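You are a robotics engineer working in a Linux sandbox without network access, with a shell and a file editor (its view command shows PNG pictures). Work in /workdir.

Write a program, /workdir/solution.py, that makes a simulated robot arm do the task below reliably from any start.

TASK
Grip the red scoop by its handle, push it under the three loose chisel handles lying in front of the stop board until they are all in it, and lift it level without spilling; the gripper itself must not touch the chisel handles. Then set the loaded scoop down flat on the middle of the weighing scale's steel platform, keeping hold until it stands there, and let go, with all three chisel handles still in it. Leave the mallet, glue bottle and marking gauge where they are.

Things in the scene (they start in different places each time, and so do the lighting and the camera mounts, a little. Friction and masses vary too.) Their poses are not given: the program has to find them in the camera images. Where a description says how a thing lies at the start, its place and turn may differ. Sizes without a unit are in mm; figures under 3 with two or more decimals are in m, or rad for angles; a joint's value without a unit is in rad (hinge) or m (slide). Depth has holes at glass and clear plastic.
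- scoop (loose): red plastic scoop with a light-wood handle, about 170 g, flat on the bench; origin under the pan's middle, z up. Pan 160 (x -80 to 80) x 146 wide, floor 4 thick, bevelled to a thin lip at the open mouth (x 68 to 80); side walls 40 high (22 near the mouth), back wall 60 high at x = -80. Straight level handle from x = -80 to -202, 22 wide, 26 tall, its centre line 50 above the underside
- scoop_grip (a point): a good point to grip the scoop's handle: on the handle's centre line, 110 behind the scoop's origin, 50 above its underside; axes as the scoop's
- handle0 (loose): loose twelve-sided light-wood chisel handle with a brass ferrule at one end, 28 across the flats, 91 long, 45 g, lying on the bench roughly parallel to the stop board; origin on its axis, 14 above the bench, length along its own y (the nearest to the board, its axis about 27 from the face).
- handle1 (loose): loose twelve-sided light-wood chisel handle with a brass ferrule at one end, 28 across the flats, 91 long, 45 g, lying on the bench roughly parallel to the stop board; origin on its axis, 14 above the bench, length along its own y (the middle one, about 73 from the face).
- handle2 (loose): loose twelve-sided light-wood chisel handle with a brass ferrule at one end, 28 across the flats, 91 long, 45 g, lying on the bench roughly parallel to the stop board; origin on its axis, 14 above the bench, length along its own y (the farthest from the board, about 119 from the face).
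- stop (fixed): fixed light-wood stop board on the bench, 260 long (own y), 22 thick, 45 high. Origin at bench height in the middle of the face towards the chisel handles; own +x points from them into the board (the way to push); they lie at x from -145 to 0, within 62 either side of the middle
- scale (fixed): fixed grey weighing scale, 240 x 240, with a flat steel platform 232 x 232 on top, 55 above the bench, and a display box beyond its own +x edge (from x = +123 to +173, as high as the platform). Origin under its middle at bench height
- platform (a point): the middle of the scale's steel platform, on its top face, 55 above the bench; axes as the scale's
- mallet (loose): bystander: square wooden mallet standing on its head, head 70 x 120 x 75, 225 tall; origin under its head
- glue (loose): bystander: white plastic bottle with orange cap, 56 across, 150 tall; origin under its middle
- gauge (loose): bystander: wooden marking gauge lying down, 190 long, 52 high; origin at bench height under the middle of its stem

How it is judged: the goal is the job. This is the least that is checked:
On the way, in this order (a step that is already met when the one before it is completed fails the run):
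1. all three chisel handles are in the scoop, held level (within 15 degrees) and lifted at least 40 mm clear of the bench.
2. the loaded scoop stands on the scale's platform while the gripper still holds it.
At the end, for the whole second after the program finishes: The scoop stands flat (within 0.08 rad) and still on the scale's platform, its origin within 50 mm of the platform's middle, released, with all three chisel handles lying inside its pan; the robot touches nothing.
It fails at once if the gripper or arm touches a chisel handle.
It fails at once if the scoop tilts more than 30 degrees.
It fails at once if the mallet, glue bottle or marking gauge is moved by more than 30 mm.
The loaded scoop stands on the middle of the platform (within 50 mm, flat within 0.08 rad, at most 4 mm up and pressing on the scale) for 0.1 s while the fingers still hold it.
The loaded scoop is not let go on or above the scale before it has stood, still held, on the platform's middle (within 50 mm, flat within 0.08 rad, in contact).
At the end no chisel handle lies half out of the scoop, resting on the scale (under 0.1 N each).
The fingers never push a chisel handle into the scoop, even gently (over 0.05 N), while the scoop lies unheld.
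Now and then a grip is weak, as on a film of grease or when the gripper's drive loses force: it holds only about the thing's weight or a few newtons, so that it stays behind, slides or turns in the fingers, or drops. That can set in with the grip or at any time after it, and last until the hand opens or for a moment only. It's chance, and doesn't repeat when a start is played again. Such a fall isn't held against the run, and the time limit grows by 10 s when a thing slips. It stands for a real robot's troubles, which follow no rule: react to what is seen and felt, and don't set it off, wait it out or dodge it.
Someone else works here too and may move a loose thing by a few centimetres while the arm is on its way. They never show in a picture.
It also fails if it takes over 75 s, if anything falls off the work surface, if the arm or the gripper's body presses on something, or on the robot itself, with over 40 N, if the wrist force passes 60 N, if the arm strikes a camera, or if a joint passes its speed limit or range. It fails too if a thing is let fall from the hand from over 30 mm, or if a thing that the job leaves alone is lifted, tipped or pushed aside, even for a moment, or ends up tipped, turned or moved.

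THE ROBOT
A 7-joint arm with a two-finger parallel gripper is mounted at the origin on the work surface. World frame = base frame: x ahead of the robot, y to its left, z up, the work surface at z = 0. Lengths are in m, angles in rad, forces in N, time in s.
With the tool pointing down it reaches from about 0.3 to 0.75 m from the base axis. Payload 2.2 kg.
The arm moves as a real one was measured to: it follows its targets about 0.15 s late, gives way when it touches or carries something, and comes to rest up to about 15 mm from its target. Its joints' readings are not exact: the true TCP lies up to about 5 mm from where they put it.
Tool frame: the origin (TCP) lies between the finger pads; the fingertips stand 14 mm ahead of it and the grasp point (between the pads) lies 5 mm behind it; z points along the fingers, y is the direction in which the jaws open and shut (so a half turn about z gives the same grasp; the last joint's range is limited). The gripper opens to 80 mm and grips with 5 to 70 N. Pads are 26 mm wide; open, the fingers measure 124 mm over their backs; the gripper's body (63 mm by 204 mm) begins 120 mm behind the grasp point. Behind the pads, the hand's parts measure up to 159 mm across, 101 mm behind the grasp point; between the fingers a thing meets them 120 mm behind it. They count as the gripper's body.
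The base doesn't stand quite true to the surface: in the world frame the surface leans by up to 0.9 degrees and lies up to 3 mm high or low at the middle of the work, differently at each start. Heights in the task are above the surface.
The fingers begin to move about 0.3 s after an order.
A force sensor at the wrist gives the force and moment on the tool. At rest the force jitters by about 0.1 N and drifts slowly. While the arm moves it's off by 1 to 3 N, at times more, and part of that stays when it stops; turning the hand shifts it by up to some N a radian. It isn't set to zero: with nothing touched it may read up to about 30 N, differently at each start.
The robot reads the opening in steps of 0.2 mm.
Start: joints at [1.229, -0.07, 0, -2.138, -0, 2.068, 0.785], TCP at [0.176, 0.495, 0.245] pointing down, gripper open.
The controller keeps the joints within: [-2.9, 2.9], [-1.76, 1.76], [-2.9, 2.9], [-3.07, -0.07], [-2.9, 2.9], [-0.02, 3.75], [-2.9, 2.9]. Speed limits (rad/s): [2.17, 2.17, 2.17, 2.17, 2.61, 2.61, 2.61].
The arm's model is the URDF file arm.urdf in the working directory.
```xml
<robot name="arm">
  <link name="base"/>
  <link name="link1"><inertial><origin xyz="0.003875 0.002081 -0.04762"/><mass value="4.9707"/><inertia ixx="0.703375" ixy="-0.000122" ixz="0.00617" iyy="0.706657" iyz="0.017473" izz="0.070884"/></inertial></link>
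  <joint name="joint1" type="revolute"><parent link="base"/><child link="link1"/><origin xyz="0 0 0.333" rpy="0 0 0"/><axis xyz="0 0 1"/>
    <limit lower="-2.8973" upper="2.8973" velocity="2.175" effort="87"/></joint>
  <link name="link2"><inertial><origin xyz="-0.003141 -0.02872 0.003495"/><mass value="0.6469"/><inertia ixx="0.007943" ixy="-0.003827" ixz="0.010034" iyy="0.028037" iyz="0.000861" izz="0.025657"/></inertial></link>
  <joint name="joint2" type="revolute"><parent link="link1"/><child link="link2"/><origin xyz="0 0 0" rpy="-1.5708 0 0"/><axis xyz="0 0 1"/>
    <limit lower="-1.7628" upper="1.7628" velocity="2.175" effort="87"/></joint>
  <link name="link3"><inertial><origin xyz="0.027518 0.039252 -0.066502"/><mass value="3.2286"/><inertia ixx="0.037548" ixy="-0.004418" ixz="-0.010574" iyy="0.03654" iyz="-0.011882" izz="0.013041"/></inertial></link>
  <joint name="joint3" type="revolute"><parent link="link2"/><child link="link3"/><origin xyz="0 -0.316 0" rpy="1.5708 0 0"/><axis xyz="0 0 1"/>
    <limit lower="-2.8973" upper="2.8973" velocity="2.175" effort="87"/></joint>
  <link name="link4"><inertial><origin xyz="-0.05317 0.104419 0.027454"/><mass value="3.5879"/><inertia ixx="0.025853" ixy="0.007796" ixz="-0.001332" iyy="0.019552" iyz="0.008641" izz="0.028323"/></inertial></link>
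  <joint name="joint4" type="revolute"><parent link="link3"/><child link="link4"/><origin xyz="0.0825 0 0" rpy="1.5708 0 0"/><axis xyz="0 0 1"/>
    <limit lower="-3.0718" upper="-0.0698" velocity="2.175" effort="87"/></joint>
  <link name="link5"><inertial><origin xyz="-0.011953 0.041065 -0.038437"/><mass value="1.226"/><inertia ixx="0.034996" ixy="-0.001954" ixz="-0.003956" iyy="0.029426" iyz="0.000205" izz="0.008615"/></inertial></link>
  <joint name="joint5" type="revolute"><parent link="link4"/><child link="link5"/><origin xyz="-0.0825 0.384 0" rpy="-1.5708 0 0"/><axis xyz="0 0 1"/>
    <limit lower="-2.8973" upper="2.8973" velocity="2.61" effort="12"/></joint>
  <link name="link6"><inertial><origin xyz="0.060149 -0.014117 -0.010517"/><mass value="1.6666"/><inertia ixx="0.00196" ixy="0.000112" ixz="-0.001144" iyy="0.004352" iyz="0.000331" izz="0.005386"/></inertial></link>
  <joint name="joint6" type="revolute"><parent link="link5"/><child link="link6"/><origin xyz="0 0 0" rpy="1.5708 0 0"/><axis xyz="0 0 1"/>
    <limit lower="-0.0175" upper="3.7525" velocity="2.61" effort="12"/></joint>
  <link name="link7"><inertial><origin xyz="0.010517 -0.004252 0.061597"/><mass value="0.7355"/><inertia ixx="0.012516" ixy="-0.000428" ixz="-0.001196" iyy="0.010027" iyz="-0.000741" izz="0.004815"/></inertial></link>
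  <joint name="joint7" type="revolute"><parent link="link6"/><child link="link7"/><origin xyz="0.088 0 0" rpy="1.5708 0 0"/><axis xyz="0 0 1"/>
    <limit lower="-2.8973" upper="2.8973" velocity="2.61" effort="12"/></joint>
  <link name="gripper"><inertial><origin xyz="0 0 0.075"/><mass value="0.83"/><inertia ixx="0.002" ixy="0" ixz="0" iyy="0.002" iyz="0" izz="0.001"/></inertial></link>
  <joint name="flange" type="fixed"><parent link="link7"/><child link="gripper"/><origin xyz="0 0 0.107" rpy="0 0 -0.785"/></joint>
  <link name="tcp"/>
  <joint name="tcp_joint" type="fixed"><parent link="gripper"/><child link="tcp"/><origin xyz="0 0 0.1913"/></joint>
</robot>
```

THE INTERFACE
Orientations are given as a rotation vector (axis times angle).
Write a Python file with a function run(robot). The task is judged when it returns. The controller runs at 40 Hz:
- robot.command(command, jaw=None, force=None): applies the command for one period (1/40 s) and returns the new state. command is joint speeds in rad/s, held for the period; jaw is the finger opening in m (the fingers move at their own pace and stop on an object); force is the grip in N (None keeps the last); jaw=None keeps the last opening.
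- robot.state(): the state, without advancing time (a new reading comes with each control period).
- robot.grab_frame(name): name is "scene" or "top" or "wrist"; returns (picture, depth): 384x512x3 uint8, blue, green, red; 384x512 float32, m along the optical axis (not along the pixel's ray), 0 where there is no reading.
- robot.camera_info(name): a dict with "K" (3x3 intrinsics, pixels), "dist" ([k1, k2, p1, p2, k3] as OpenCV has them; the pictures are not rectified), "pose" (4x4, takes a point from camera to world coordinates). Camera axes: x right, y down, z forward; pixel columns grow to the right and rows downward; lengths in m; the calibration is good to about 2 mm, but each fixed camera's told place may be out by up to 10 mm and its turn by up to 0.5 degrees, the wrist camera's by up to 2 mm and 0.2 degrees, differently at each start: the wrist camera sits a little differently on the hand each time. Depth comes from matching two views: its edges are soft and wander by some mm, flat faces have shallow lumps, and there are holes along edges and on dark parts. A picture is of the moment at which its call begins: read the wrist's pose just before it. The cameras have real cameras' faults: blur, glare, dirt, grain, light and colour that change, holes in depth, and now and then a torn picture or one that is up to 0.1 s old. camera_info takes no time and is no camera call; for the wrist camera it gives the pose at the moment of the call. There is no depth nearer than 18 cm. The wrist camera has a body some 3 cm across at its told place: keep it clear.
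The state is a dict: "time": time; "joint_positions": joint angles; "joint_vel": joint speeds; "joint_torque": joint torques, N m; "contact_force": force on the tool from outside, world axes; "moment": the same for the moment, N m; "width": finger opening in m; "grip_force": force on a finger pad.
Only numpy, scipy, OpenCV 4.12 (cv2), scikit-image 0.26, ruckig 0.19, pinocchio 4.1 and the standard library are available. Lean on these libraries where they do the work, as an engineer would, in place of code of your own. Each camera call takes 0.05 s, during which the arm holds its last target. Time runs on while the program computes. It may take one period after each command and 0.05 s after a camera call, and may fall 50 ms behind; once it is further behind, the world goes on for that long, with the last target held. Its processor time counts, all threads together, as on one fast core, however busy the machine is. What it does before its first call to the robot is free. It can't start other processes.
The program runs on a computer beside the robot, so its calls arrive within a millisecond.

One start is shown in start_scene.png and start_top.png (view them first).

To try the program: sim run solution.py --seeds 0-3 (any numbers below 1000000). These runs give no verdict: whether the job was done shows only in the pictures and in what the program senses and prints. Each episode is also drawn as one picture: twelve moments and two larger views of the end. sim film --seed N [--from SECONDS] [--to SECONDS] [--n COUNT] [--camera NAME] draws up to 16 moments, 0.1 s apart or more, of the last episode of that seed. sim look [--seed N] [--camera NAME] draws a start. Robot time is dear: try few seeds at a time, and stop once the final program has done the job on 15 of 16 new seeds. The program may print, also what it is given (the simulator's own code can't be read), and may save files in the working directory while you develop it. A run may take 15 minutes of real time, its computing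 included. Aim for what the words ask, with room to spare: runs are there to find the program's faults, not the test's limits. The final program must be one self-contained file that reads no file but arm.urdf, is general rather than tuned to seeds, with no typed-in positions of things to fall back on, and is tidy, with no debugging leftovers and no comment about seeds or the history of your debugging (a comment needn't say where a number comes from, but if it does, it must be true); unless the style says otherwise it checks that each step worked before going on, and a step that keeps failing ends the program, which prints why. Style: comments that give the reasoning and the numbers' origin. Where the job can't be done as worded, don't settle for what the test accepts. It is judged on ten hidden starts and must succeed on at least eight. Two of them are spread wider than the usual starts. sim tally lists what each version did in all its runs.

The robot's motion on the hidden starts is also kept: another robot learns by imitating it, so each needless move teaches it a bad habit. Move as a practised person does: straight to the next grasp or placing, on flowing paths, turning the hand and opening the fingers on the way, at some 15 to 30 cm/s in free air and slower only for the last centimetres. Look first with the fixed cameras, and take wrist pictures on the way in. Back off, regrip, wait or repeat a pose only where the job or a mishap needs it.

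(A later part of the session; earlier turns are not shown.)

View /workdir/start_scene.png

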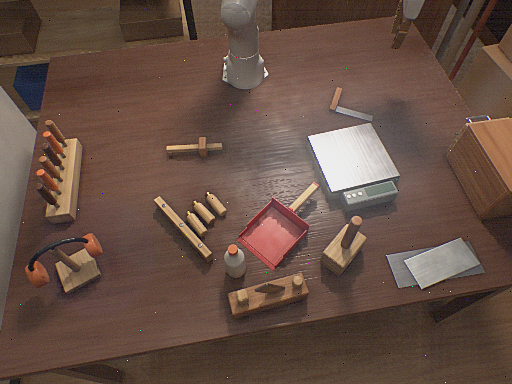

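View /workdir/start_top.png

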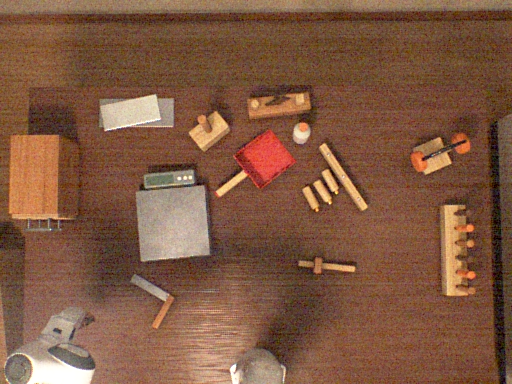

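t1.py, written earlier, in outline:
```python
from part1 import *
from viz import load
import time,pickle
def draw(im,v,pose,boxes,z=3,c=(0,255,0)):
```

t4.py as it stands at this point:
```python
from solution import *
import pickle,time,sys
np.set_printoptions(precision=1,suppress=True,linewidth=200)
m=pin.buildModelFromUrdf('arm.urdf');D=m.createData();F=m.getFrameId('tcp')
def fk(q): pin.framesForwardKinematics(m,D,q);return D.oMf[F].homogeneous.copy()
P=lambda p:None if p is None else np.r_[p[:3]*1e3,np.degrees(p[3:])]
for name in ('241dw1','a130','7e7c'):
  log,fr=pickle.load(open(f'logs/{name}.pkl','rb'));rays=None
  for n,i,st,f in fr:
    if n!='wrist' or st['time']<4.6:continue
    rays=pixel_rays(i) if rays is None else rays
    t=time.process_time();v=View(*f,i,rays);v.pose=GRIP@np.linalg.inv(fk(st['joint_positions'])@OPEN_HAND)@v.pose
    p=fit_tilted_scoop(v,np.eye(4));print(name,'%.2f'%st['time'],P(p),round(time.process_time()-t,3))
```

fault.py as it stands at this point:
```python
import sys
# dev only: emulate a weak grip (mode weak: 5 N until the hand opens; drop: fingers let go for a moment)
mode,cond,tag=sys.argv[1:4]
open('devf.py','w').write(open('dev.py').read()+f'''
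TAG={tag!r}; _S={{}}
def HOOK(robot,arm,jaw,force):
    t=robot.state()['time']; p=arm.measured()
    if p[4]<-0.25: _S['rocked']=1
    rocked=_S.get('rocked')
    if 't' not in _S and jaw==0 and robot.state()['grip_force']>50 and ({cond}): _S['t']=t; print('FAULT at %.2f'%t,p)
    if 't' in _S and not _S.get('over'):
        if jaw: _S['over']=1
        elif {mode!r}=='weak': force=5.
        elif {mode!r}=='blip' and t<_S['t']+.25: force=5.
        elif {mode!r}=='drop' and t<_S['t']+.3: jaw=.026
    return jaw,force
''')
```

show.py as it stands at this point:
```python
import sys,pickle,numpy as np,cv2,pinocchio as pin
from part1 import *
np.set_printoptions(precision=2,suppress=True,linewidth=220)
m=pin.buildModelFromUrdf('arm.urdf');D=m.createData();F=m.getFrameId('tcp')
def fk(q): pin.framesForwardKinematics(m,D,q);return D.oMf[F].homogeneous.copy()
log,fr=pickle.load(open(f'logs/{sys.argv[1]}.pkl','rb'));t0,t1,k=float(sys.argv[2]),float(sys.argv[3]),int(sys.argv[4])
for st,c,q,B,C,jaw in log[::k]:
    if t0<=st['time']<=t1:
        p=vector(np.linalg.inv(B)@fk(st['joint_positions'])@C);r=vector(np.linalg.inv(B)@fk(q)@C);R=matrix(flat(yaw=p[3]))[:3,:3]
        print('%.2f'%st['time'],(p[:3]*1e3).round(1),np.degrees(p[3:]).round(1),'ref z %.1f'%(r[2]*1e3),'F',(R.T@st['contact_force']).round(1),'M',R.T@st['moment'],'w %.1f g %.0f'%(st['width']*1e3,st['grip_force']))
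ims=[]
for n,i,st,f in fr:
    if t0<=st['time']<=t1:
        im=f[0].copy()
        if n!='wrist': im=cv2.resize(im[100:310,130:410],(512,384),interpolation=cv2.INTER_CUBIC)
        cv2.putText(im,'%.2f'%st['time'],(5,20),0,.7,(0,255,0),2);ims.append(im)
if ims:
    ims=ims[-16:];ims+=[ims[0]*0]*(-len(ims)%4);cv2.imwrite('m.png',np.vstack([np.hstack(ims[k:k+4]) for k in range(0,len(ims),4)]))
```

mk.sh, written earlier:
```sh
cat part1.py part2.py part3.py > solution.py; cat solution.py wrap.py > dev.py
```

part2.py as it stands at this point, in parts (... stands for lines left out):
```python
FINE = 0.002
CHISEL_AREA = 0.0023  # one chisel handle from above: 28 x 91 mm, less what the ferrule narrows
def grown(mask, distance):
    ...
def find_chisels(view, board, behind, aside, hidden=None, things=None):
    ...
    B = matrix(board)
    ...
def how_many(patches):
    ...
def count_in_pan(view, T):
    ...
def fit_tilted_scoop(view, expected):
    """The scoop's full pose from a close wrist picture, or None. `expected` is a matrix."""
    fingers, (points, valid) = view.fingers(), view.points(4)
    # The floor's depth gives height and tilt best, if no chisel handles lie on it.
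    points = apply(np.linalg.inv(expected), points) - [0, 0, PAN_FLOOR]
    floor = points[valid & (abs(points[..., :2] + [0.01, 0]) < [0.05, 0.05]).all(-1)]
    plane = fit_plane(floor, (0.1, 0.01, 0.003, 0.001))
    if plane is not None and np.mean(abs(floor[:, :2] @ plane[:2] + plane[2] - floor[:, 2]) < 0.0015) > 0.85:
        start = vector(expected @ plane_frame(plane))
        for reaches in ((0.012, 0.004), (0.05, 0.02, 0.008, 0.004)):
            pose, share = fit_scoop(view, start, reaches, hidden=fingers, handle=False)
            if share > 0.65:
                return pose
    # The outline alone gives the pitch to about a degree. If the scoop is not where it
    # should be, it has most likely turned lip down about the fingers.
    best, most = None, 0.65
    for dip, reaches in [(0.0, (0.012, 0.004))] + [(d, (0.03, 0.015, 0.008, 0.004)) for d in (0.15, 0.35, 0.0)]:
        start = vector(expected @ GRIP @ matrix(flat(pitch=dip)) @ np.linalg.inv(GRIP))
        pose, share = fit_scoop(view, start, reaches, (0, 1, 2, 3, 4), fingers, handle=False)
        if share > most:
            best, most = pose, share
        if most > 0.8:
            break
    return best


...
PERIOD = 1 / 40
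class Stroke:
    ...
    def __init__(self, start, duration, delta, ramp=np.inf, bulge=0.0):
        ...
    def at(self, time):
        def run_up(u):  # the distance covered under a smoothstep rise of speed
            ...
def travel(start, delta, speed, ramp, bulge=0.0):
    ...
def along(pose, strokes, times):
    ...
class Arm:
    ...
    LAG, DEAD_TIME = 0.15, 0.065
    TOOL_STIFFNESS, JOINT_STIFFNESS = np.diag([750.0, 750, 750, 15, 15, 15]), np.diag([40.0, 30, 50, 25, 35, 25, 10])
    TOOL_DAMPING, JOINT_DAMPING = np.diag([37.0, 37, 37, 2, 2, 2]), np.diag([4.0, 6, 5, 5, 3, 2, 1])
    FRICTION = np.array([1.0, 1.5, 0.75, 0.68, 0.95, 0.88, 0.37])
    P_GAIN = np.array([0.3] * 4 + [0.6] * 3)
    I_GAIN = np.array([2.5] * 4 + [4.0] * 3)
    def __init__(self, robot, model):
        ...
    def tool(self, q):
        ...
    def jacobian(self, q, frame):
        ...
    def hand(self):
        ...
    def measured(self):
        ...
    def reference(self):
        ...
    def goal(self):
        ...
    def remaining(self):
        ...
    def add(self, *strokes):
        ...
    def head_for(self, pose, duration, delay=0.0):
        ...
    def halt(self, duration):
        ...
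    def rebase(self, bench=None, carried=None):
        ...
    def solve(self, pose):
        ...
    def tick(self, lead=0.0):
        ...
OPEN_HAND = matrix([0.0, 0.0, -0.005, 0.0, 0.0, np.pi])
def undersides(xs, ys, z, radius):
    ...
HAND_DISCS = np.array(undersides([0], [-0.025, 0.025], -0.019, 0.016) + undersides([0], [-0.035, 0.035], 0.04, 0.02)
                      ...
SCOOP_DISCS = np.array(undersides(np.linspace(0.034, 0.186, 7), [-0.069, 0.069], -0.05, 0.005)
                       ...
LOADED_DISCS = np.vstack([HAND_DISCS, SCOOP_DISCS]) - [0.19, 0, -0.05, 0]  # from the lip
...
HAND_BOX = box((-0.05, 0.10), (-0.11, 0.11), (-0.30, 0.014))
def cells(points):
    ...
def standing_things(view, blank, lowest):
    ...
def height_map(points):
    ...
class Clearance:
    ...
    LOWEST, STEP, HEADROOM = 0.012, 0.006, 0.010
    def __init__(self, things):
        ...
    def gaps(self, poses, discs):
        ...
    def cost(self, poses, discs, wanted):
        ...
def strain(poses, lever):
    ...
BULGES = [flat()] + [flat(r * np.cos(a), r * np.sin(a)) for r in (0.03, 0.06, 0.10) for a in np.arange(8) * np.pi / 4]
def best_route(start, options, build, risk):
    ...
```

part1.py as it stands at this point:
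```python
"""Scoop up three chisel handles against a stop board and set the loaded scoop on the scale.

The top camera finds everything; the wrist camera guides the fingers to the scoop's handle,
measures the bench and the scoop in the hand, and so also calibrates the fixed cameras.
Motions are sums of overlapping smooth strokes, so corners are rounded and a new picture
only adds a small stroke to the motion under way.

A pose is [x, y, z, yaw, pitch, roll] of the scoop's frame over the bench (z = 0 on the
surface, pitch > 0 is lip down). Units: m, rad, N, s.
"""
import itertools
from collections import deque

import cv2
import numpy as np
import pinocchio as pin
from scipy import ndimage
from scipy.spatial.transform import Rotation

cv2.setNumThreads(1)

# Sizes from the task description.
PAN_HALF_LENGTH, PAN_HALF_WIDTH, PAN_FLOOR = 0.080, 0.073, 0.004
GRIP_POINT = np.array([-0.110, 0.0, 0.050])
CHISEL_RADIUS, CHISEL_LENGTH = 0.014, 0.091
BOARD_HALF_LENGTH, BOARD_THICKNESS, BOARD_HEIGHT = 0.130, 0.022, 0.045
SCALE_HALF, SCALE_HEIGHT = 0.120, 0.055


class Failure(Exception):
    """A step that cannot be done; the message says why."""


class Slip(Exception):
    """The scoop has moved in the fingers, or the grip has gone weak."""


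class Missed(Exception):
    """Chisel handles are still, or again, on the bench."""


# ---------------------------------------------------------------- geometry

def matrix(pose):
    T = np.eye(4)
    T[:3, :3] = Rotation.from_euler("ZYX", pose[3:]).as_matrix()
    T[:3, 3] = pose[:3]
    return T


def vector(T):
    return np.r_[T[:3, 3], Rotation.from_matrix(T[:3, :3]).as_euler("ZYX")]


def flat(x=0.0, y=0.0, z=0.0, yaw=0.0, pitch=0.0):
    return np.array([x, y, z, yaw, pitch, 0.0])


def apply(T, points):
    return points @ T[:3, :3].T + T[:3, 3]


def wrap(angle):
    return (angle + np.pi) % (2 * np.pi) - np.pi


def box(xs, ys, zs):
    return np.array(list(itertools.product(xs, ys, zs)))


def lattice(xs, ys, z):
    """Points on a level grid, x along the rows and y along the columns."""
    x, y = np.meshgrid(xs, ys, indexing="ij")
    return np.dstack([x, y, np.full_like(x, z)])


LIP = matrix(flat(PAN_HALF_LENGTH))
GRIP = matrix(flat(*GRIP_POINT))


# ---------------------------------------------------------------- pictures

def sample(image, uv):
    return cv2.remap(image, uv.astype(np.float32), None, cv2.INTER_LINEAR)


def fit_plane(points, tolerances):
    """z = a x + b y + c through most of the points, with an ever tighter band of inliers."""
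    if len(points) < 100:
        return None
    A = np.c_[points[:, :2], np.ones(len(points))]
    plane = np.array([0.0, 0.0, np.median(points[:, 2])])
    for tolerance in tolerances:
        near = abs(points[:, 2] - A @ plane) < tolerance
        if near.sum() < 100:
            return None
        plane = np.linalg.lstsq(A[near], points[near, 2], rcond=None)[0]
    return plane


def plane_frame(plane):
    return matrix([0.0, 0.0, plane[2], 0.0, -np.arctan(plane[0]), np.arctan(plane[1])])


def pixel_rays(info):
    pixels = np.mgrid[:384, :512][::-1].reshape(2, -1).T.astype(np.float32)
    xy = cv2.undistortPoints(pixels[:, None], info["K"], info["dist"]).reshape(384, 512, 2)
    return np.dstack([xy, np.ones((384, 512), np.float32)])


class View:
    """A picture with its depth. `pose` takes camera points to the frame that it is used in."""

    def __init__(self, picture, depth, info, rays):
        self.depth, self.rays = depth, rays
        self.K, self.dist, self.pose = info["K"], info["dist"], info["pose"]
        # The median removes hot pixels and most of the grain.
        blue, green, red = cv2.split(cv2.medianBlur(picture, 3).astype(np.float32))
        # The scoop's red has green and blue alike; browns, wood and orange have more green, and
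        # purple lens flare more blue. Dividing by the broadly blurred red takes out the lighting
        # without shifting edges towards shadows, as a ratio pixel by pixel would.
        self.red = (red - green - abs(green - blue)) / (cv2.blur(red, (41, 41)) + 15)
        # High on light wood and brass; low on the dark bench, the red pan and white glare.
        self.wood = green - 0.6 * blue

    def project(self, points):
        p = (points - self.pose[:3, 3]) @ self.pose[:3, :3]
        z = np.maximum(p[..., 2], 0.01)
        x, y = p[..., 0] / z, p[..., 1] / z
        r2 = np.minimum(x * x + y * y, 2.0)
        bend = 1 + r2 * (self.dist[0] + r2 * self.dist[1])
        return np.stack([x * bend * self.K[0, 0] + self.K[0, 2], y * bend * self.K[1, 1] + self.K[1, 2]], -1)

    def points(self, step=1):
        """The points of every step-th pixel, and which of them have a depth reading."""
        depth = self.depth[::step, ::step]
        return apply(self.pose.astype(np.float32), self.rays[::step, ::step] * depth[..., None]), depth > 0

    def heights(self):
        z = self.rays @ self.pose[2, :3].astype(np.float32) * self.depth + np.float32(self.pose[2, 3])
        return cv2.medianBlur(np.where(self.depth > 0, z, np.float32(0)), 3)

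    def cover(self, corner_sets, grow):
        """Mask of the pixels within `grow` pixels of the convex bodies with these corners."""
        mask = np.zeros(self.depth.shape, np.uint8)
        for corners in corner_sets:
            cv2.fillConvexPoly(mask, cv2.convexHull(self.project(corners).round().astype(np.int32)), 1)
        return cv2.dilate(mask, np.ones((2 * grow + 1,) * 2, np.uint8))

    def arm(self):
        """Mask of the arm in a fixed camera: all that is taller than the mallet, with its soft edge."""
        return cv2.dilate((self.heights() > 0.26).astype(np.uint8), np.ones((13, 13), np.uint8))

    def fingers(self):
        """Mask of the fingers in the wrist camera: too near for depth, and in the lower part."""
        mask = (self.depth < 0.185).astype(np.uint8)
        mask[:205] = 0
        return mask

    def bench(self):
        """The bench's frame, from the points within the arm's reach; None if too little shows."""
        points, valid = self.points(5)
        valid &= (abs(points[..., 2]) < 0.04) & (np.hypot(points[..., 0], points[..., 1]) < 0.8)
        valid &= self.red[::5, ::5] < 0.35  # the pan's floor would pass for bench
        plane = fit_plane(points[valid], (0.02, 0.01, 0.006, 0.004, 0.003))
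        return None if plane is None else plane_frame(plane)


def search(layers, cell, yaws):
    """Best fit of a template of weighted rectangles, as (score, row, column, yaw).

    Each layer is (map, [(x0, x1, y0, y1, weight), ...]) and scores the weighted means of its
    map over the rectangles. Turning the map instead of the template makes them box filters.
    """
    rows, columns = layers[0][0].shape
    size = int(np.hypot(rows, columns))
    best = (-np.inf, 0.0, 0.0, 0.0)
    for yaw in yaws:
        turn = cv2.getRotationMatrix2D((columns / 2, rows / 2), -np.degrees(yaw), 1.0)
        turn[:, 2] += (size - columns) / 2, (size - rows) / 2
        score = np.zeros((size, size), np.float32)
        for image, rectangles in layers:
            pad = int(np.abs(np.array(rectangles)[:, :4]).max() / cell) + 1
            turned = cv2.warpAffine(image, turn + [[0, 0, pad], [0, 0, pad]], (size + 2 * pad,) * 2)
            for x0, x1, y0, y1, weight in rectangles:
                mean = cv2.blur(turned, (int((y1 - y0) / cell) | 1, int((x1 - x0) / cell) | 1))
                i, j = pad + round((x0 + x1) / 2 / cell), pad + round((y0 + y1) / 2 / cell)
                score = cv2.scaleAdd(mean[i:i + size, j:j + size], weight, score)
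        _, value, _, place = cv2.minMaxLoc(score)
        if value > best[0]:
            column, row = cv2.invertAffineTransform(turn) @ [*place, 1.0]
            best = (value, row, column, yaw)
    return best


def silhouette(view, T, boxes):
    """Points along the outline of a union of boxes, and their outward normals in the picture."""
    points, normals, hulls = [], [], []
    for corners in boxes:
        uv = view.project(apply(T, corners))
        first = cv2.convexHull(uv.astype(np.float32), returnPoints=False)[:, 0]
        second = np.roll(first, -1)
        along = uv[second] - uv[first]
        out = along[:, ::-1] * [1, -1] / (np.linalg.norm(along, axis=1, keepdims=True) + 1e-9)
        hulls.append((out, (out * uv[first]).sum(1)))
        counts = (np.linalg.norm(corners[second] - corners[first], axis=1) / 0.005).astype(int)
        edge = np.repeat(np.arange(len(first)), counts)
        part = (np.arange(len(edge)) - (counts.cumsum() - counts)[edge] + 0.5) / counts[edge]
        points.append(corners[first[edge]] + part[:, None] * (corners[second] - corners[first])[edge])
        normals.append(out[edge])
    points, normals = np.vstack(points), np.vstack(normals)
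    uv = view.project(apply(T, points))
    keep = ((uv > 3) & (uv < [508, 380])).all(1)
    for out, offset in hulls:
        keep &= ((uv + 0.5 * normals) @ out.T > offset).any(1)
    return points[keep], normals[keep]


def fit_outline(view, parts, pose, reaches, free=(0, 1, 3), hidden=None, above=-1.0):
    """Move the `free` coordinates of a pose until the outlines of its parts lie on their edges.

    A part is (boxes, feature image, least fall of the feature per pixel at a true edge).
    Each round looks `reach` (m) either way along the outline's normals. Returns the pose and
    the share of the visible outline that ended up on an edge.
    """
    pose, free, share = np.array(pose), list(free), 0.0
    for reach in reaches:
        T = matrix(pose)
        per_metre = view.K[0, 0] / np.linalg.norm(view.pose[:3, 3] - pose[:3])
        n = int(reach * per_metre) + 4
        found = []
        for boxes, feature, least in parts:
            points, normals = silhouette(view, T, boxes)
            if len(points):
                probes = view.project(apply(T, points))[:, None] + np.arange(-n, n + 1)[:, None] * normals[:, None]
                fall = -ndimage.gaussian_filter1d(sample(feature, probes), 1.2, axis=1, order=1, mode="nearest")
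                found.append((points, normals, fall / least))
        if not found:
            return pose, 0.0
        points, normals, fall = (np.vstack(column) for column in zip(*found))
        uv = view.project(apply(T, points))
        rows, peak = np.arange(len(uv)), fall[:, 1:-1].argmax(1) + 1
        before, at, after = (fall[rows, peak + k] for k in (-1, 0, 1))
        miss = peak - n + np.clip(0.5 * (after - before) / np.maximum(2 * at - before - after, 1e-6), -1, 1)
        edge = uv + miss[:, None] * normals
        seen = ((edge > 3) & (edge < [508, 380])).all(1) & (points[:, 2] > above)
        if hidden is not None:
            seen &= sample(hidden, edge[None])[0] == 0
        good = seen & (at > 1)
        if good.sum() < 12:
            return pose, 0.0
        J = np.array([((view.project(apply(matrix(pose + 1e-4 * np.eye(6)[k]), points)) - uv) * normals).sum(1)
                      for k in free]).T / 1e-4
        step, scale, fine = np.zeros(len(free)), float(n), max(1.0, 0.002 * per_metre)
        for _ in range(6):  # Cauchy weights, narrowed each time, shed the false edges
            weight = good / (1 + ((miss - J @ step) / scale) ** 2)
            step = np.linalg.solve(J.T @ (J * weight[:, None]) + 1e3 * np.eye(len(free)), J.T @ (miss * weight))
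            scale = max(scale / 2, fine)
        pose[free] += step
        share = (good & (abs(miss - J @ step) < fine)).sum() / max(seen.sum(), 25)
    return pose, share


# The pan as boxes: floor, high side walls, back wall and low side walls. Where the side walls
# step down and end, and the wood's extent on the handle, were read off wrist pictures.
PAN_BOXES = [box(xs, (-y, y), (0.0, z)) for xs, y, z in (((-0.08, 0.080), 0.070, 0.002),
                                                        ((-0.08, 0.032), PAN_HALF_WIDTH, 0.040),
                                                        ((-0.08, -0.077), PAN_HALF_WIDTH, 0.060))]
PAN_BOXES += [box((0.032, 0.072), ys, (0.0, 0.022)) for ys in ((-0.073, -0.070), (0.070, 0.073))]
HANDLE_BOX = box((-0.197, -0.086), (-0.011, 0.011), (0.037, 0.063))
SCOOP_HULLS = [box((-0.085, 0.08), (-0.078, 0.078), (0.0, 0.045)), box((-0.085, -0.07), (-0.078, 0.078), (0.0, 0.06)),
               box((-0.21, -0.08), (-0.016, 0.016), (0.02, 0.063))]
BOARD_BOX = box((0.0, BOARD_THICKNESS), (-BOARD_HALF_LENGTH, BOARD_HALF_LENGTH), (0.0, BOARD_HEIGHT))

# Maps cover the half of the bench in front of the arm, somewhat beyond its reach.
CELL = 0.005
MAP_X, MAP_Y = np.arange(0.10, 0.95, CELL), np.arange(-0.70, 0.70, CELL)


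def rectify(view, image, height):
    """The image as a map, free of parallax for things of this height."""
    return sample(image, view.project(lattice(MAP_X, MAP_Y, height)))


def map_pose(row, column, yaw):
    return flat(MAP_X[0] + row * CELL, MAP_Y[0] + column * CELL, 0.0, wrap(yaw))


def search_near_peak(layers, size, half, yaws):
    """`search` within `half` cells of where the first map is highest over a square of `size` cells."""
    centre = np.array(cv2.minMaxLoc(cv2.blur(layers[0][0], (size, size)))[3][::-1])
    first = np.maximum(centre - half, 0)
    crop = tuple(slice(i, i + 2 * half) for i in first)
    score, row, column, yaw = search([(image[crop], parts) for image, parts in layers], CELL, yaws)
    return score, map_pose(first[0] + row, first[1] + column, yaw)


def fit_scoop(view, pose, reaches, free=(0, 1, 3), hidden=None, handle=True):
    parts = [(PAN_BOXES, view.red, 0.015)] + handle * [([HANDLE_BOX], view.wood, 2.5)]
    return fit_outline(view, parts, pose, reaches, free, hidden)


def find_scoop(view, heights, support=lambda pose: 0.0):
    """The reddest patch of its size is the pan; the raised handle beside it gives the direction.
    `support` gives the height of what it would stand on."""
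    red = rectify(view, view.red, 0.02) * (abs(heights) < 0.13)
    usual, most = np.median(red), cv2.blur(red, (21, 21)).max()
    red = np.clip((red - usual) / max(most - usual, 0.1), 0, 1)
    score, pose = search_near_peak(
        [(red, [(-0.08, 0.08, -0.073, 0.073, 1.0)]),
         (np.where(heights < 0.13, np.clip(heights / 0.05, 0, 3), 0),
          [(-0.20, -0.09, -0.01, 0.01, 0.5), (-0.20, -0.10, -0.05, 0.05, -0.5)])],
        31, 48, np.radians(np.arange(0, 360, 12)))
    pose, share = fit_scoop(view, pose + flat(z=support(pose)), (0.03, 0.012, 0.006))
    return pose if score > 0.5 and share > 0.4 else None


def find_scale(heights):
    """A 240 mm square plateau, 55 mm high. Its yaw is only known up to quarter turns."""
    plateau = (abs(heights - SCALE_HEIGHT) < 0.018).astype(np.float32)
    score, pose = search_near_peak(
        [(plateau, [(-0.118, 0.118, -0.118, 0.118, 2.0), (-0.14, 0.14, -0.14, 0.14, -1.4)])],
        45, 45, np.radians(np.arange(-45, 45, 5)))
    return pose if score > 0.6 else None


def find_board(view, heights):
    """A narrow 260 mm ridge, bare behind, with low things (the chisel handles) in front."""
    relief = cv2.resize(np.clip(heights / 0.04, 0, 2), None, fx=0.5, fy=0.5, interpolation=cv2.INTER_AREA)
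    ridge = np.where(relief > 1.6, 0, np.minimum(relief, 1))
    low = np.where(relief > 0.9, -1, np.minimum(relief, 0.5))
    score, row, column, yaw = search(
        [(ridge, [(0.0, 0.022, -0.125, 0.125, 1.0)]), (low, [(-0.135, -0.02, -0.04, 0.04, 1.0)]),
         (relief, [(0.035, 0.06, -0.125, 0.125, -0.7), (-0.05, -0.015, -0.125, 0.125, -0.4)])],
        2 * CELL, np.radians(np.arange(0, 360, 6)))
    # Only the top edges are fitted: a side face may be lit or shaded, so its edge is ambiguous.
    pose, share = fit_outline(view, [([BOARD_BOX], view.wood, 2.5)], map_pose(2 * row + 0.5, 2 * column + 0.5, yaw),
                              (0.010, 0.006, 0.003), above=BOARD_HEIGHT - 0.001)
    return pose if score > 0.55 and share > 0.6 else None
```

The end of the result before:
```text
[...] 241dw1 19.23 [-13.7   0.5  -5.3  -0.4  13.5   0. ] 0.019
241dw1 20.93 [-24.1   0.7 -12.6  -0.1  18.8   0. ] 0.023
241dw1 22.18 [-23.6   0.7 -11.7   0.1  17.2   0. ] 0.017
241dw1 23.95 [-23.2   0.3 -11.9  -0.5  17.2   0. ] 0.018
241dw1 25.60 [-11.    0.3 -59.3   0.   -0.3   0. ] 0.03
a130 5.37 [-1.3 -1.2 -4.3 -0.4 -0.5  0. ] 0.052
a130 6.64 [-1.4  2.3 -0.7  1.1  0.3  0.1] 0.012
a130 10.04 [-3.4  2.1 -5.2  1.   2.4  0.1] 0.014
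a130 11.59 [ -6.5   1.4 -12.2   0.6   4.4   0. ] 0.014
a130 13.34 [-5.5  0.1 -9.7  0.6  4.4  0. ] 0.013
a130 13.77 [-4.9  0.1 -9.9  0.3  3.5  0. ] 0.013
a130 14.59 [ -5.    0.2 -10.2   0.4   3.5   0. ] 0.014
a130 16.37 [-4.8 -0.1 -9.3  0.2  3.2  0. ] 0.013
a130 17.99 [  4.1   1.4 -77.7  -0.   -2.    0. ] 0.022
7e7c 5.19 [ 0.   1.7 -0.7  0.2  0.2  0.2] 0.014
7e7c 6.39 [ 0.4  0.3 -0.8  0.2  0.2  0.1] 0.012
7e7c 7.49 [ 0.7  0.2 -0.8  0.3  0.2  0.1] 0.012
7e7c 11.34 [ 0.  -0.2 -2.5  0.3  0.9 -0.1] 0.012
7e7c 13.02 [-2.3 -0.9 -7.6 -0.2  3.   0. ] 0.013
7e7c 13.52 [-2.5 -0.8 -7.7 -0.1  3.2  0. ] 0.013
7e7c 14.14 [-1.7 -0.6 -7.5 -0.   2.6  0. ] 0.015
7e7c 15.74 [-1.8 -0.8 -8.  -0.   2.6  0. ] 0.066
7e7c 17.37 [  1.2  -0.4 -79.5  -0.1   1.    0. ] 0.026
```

```bash
cd /workdir; cat > t5.py <<'E'
exec(open('t4.py').read().split('for name')[0])
from t1 import draw
log,fr=pickle.load(open(f'logs/241dw1.pkl','rb'));ims=[]
for n,i,st,f in fr:
    if n!='wrist' or not 11<st['time']<14:continue
    v=View(*f,i,pixel_rays(i));v.pose=GRIP@np.linalg.inv(fk(st['joint_positions'])@OPEN_HAND)@v.pose
    points,valid=v.points(4);points=points-[0,0,PAN_FLOOR];floor=points[valid & (abs(points[..., :2] + [0.01, 0]) < [0.05, 0.05]).all(-1)]
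    plane=fit_plane(floor,(.1,.01,.003,.001));r=floor[:,:2]@plane[:2]+plane[2]-floor[:,2];s=vector(plane_frame(plane));print(len(floor),np.mean(abs(r)<.0015),r.std(),P(s))
    for re in ((0.012, 0.004), (0.05, 0.02, 0.008, 0.004)):
        p,sh=fit_scoop(v,s,re,hidden=v.fingers(),handle=False);print(P(p),sh)
    im=cv2.resize(f[0],None,fx=2,fy=2);draw(im,v,p,PAN_BOXES,2);ims.append(im[:520,240:900])
cv2.imwrite('m.png',np.hstack(ims))
E
python3 t5.py
```

View /workdir/m.png

```text
1162 0.342512908777969 0.011985595513856577 [  0.       0.     -65.4722   0.      22.5865  -0.5878]
[ -9.6475  -0.1758 -65.4722  -0.2801  22.5865  -0.5878] 0.2
[-32.3138   1.2677 -65.4722   5.5771  22.5865  -0.5878] 0.45604395604395603
1209 0.9702233250620348 0.0006978926790678138 [  0.       0.     -55.1447   0.      21.1948   3.8941]
[-10.9677   3.4621 -55.1447  -0.603   21.1948   3.8941] 0.21951219512195122
[-23.3186   4.1258 -55.1447  -1.5739  21.1948   3.8941] 0.5681818181818182
1165 0.9313304721030042 0.0007981513554068259 [  0.       0.     -58.7864   0.      26.1531   3.4292]
[ -6.8861   8.2189 -58.7864  -1.0569  26.1531   3.4292] 0.25153374233128833
[-20.1503   9.8743 -58.7864   1.0086  26.1531   3.4292] 0.5813953488372093
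```

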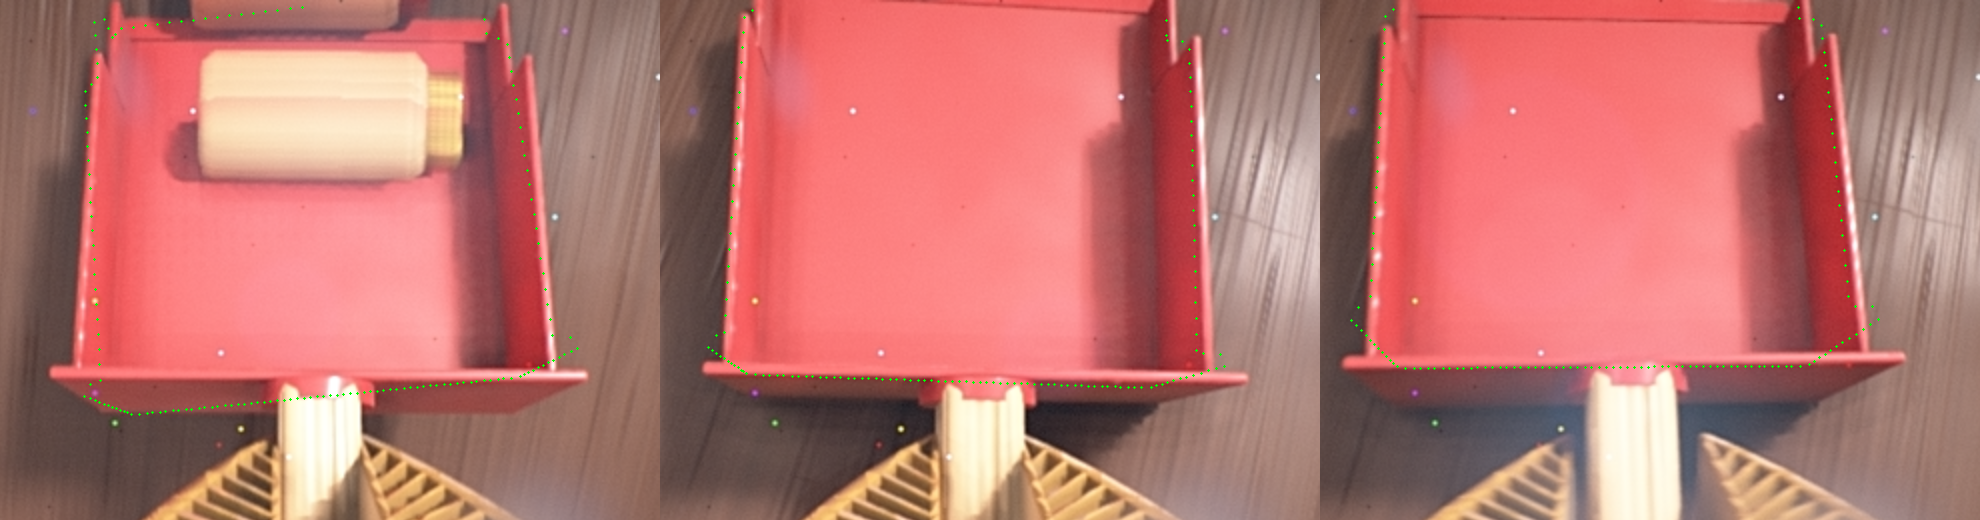

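```bash
cd /workdir; python3 - <<'E'
s=open('part2.py').read()
i=s.index("        start = vector(expected @ plane_frame(plane))");j=s.index("    # The outline alone gives")
s=s[:i]+'''        tilted, local = plane_frame(plane), copy.copy(view)
        local.pose = np.linalg.inv(expected @ tilted) @ view.pose
        start = flat(*(apply(np.linalg.inv(tilted), GRIP_POINT) - GRIP_POINT)[:2])
        for reaches in ((0.012, 0.004), (0.04, 0.02, 0.008, 0.004)):
            pose, share = fit_scoop(local, start, reaches, hidden=fingers, handle=False)
            if share > 0.6:
                return vector(expected @ tilted @ matrix(pose))
'''+s[j:]
open('part2.py','w').write(s)
E
sed -i 's/^import itertools/import copy\nimport itertools/' part1.py; sh mk.sh; OMP_NUM_THREADS=1 python3 t4.py | head -16
python3 fault.py drop "rocked and p[1]>-0.27" d2; sim run devf.py --seeds 2-2; python3 fault.py weak "rocked and p[1]>-0.15" w2; sim run devf.py --seeds 4-4
```

```text
241dw1 4.85 [ 0.6  1.3 -0.1 -0.2 -0.   0.1] 0.029
241dw1 5.62 [ 0.4  1.1 -0.4 -0.2  0.2 -0. ] 0.024
241dw1 6.60 [ 0.8  0.8 -0.3 -0.1  0.1  0. ] 0.024
241dw1 10.12 [ 0.1  0.9 -1.7 -0.1  0.7 -0.1] 0.022
241dw1 11.90 [-35.5   0.3 -53.7  -0.5  26.    0. ] 0.042
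241dw1 13.20 [-21.3   3.  -46.7  -1.2  21.3   3.4] 0.02
241dw1 13.78 [-29.    8.4 -44.    1.5  26.1   4.1] 0.024
241dw1 15.20 [-15.4   0.7  -0.2  -0.2  11.6  -0.1] 0.023
241dw1 16.12 [-16.3   0.6  -1.1  -0.3  12.2  -0.2] 0.023
241dw1 19.23 [-13.7   0.5  -5.3  -0.4  13.5   0. ] 0.023
241dw1 20.93 [-24.1   0.7 -12.6  -0.1  18.8   0. ] 0.024
241dw1 22.18 [-23.6   0.7 -11.7   0.1  17.2   0. ] 0.02
241dw1 23.95 [-23.2   0.3 -11.9  -0.5  17.2   0. ] 0.022
241dw1 25.60 [-11.    0.3 -59.3   0.   -0.3   0. ] 0.042
a130 5.37 [-1.  -1.3 -0.7 -0.6  0.3  0.1] 0.025
a130 6.64 [-1.2  2.3 -0.7  1.2  0.3  0.1] 0.024
seed 2: ran (22.07 s, 0.12 s of it while the program computed)
  peaks (forces smoothed over 0.04 s; joint_speed as a share of its limit): {'wrist_N': 8.91, 'joint_speed': 0.35}; upsets: ['scoop was moved 19 mm at 2.6 s']
  printed:
    0.00-0.22 survey ('top', array([654.4, -11. , -48.9]), array([ 578.5, -299.4, -100.4]), array([506.9, 296.8]), 2.89)
    2.22-2.29 track_scoop 10.2
    2.57-2.64 track_scoop 7.7
    2.97-3.04 track_scoop 20.4
    4.42-4.47 look_for_chisels (3, 2.94)
    4.89-4.94 check_hold (0.24, array([0.7, 0. , 0.2, 0.1, 0.1, 0. ]))
    4.94-4.99 calibrate [ 576.6 -304.5  -99.2]
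    0.22-4.99 take [663.6 -23.3   0.  -47.7   0.    0. ]
    4.99-4.99 entry_angles [0. 3.]
    5.64-5.72 check_hold (0.23, array([-0.1, -0.2, -0.2, -0.1,  0.1, -0.1]))
    6.39-6.47 look_for_chisels (3, 2.99)
    6.64-6.72 check_hold (0.24, array([-0.1, -0.2, -0.1, -0.2,  0.1, -0.1]))
    4.99-9.37 push [-2.3  9.  -4.9  0.   3.3  0.2]
    10.17-10.24 check_hold (0.97, array([-0.4, -0.2, -1. ,  0.1,  0.3, -0.2]))
       route risk 0.030 bulge 0.00 top 0.084
    FAULT at 11.54 [ 0.5843 -0.2669  0.0829 -1.6894 -0.1076 -0.0002]
    Slip: the grip went weak or empty.
    13.17-13.22 refind_scoop [570.2 -66.3   0.  -87.9   0.    0. ]
    11.87-13.22 recover False
    13.47-13.54 track_scoop 1.6
    13.82-13.89 track_scoop 0.1
    14.22-14.29 track_scoop 1.5
    15.22-15.27 look_for_chisels (0, 0.0)
    15.69-15.74 check_hold (3.38, array([ 0.4,  0.2, -0.5,  0.1,  0.3,  0. ]))
    13.22-15.74 take [571.  -65.5  -0.5 -88.    0.3   0. ]
    16.94-17.02 check_hold (3.34, array([-0.1, -0.2, -0.1, -0. ,  0.2,  0. ]))
    17.52-17.59 check_hold (3.45, array([-0.6,  0.3, -0.2, -0. ,  1.1,  0. ]))
    17.59-19.09 lower [493.6 290.9  57.7 -61.1  -0.1   0.2]
    19.09-19.14 check_hold (3.34, array([ 0.9, -0.2,  0. , -0.2, -1.2,  0. ]))
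    Done: the scoop stands 1 mm from the platform's middle with three chisel handles in it.
    q7 max 2.61
    log logs/b87bd2.pkl
seed 2 drawn, picture: /workdir/pics/film_24_2.png
1 run
seed 4: ran (30.69 s, 0.24 s of it while the program computed)
  peaks (forces smoothed over 0.04 s; joint_speed as a share of its limit): {'wrist_N': 8.84, 'joint_speed': 0.32}
  printed:
    0.00-0.23 survey ('top', array([595. ,   2.4, -29.7]), array([ 594.2, -271.3, -106.7]), array([557.5, 362.5]), 2.74)
    2.08-2.16 track_scoop 13.3
    2.43-2.51 track_scoop 4.3
    2.83-2.91 track_scoop 0.5
    3.83-3.88 look_for_chisels (3, 2.74)
    4.31-4.36 check_hold (0.29, array([ 1.2,  0.5, -0.2,  0.6, -0.1, -0.1]))
    4.36-4.41 calibrate [ 611.  -277.4 -105. ]
    0.23-4.41 take [603.8  -3.6   0.  -27.3   0.    0. ]
    4.41-4.41 entry_angles [15.  3.]
       route risk 0.009 bulge 0.00 top 0.020
    Slip: the grip went weak or empty.
    4.93-4.98 check_hold (0.16, array([-0.2, -0.9, -8. , -0.3,  0.2, -0.4]))
    4.98-5.03 look_for_chisels (3, 2.74)
    4.53-5.53 recover False
    5.53-5.58 track_scoop 1.0
    6.08-6.13 look_for_chisels (3, 2.74)
    6.56-6.61 check_hold (0.3, array([ 0.8, -0.1, -0. ,  0.8, -0.1, -0. ]))
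    5.53-6.61 take [605.   -2.7  -0.  -27.1  -0.1  -0. ]
    6.61-6.61 entry_angles [15.  3.]
       route risk 0.009 bulge 0.00 top 0.020
    7.26-7.33 check_hold (0.23, array([-0.9, -0. , -1.3, -0.2,  0.6,  0.1]))
    8.26-8.33 look_for_chisels (3, 2.76)
    8.51-8.58 check_hold (0.23, array([-0.7,  0.2,  0. , -0.5, -0.1,  0. ]))
    6.61-11.51 push [ 3.9  6.7 -5.4  0.   3.3  0.2]
    12.31-12.38 check_hold (0.84, array([-1.1, -0.3, -2.6,  0.1,  1.1,  0. ]))
       route risk 0.000 bulge 0.03 top 0.084
    14.01-14.08 check_hold (3.2, array([-3.9,  0. , -7.1, -0.1,  4. ,  0. ]))
    FAULT at 14.08 [ 0.6013 -0.1481  0.0708 -1.6563  0.0038 -0.0009]
    Slip: the grip went weak or empty.
    14.51-14.56 check_hold (1.01, array([-28.2,  -0.5, -41.5,  -0.3,  23. ,   0. ]))
    14.56-14.61 look_for_chisels (1, 1.27)
    14.61-17.08 lower [589.7   8.9   1.5 -88.4   0.    0.1]
    17.18-17.23 check_hold (0.11, array([-3.5,  0.7, -0.8,  0.3,  0.1, -0.1]))
    14.11-17.76 recover False
    17.76-17.81 track_scoop 0.2
    18.31-18.36 look_for_chisels (3, 2.7)
    18.76-18.81 check_hold (0.23, array([ 0.3, -0.2,  0.7,  0.3, -0. ,  0.1]))
    17.76-18.86 take [590.1  12.2   0.7 -87.7  -0.    0.1]
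    18.86-18.86 entry_angles [10.  8.]
    18.86-22.08 push [  2.6 -49.3  -4.5   0.    3.2  -0.1]
    22.88-22.96 check_hold (1.08, array([-1.2, -0.3, -2.9, -0. ,  1.2, -0. ]))
    24.58-24.66 check_hold (2.75, array([-4.6,  0.1, -9.5, -0. ,  4.5,  0. ]))
    25.26-25.33 check_hold (2.14, array([-0.1,  0.4, -0.5,  0.1,  0.1,  0. ]))
    25.91-25.98 check_hold (3.15, array([ 0.9, -0.6,  1.2, -0.2, -0.8,  0. ]))
    25.98-27.66 lower [556.8 354.8  55.1 -53.2  -0.3   0. ]
    27.66-27.71 check_hold (2.86, array([-0.2, -0.2,  0.3, -0. ,  0.1,  0. ]))
    Done: the scoop stands 1 mm from the platform's middle with three chisel handles in it.
    q7 max 2.63
    log logs/2c93w2.pkl
seed 4 drawn, picture: /workdir/pics/film_25_4.png
1 run
```

View /workdir/pics/film_25_4.png

```bash
cd /workdir; python3 show.py 2c93w2 14.4 31 1000 >/dev/null
```

View /workdir/m.png

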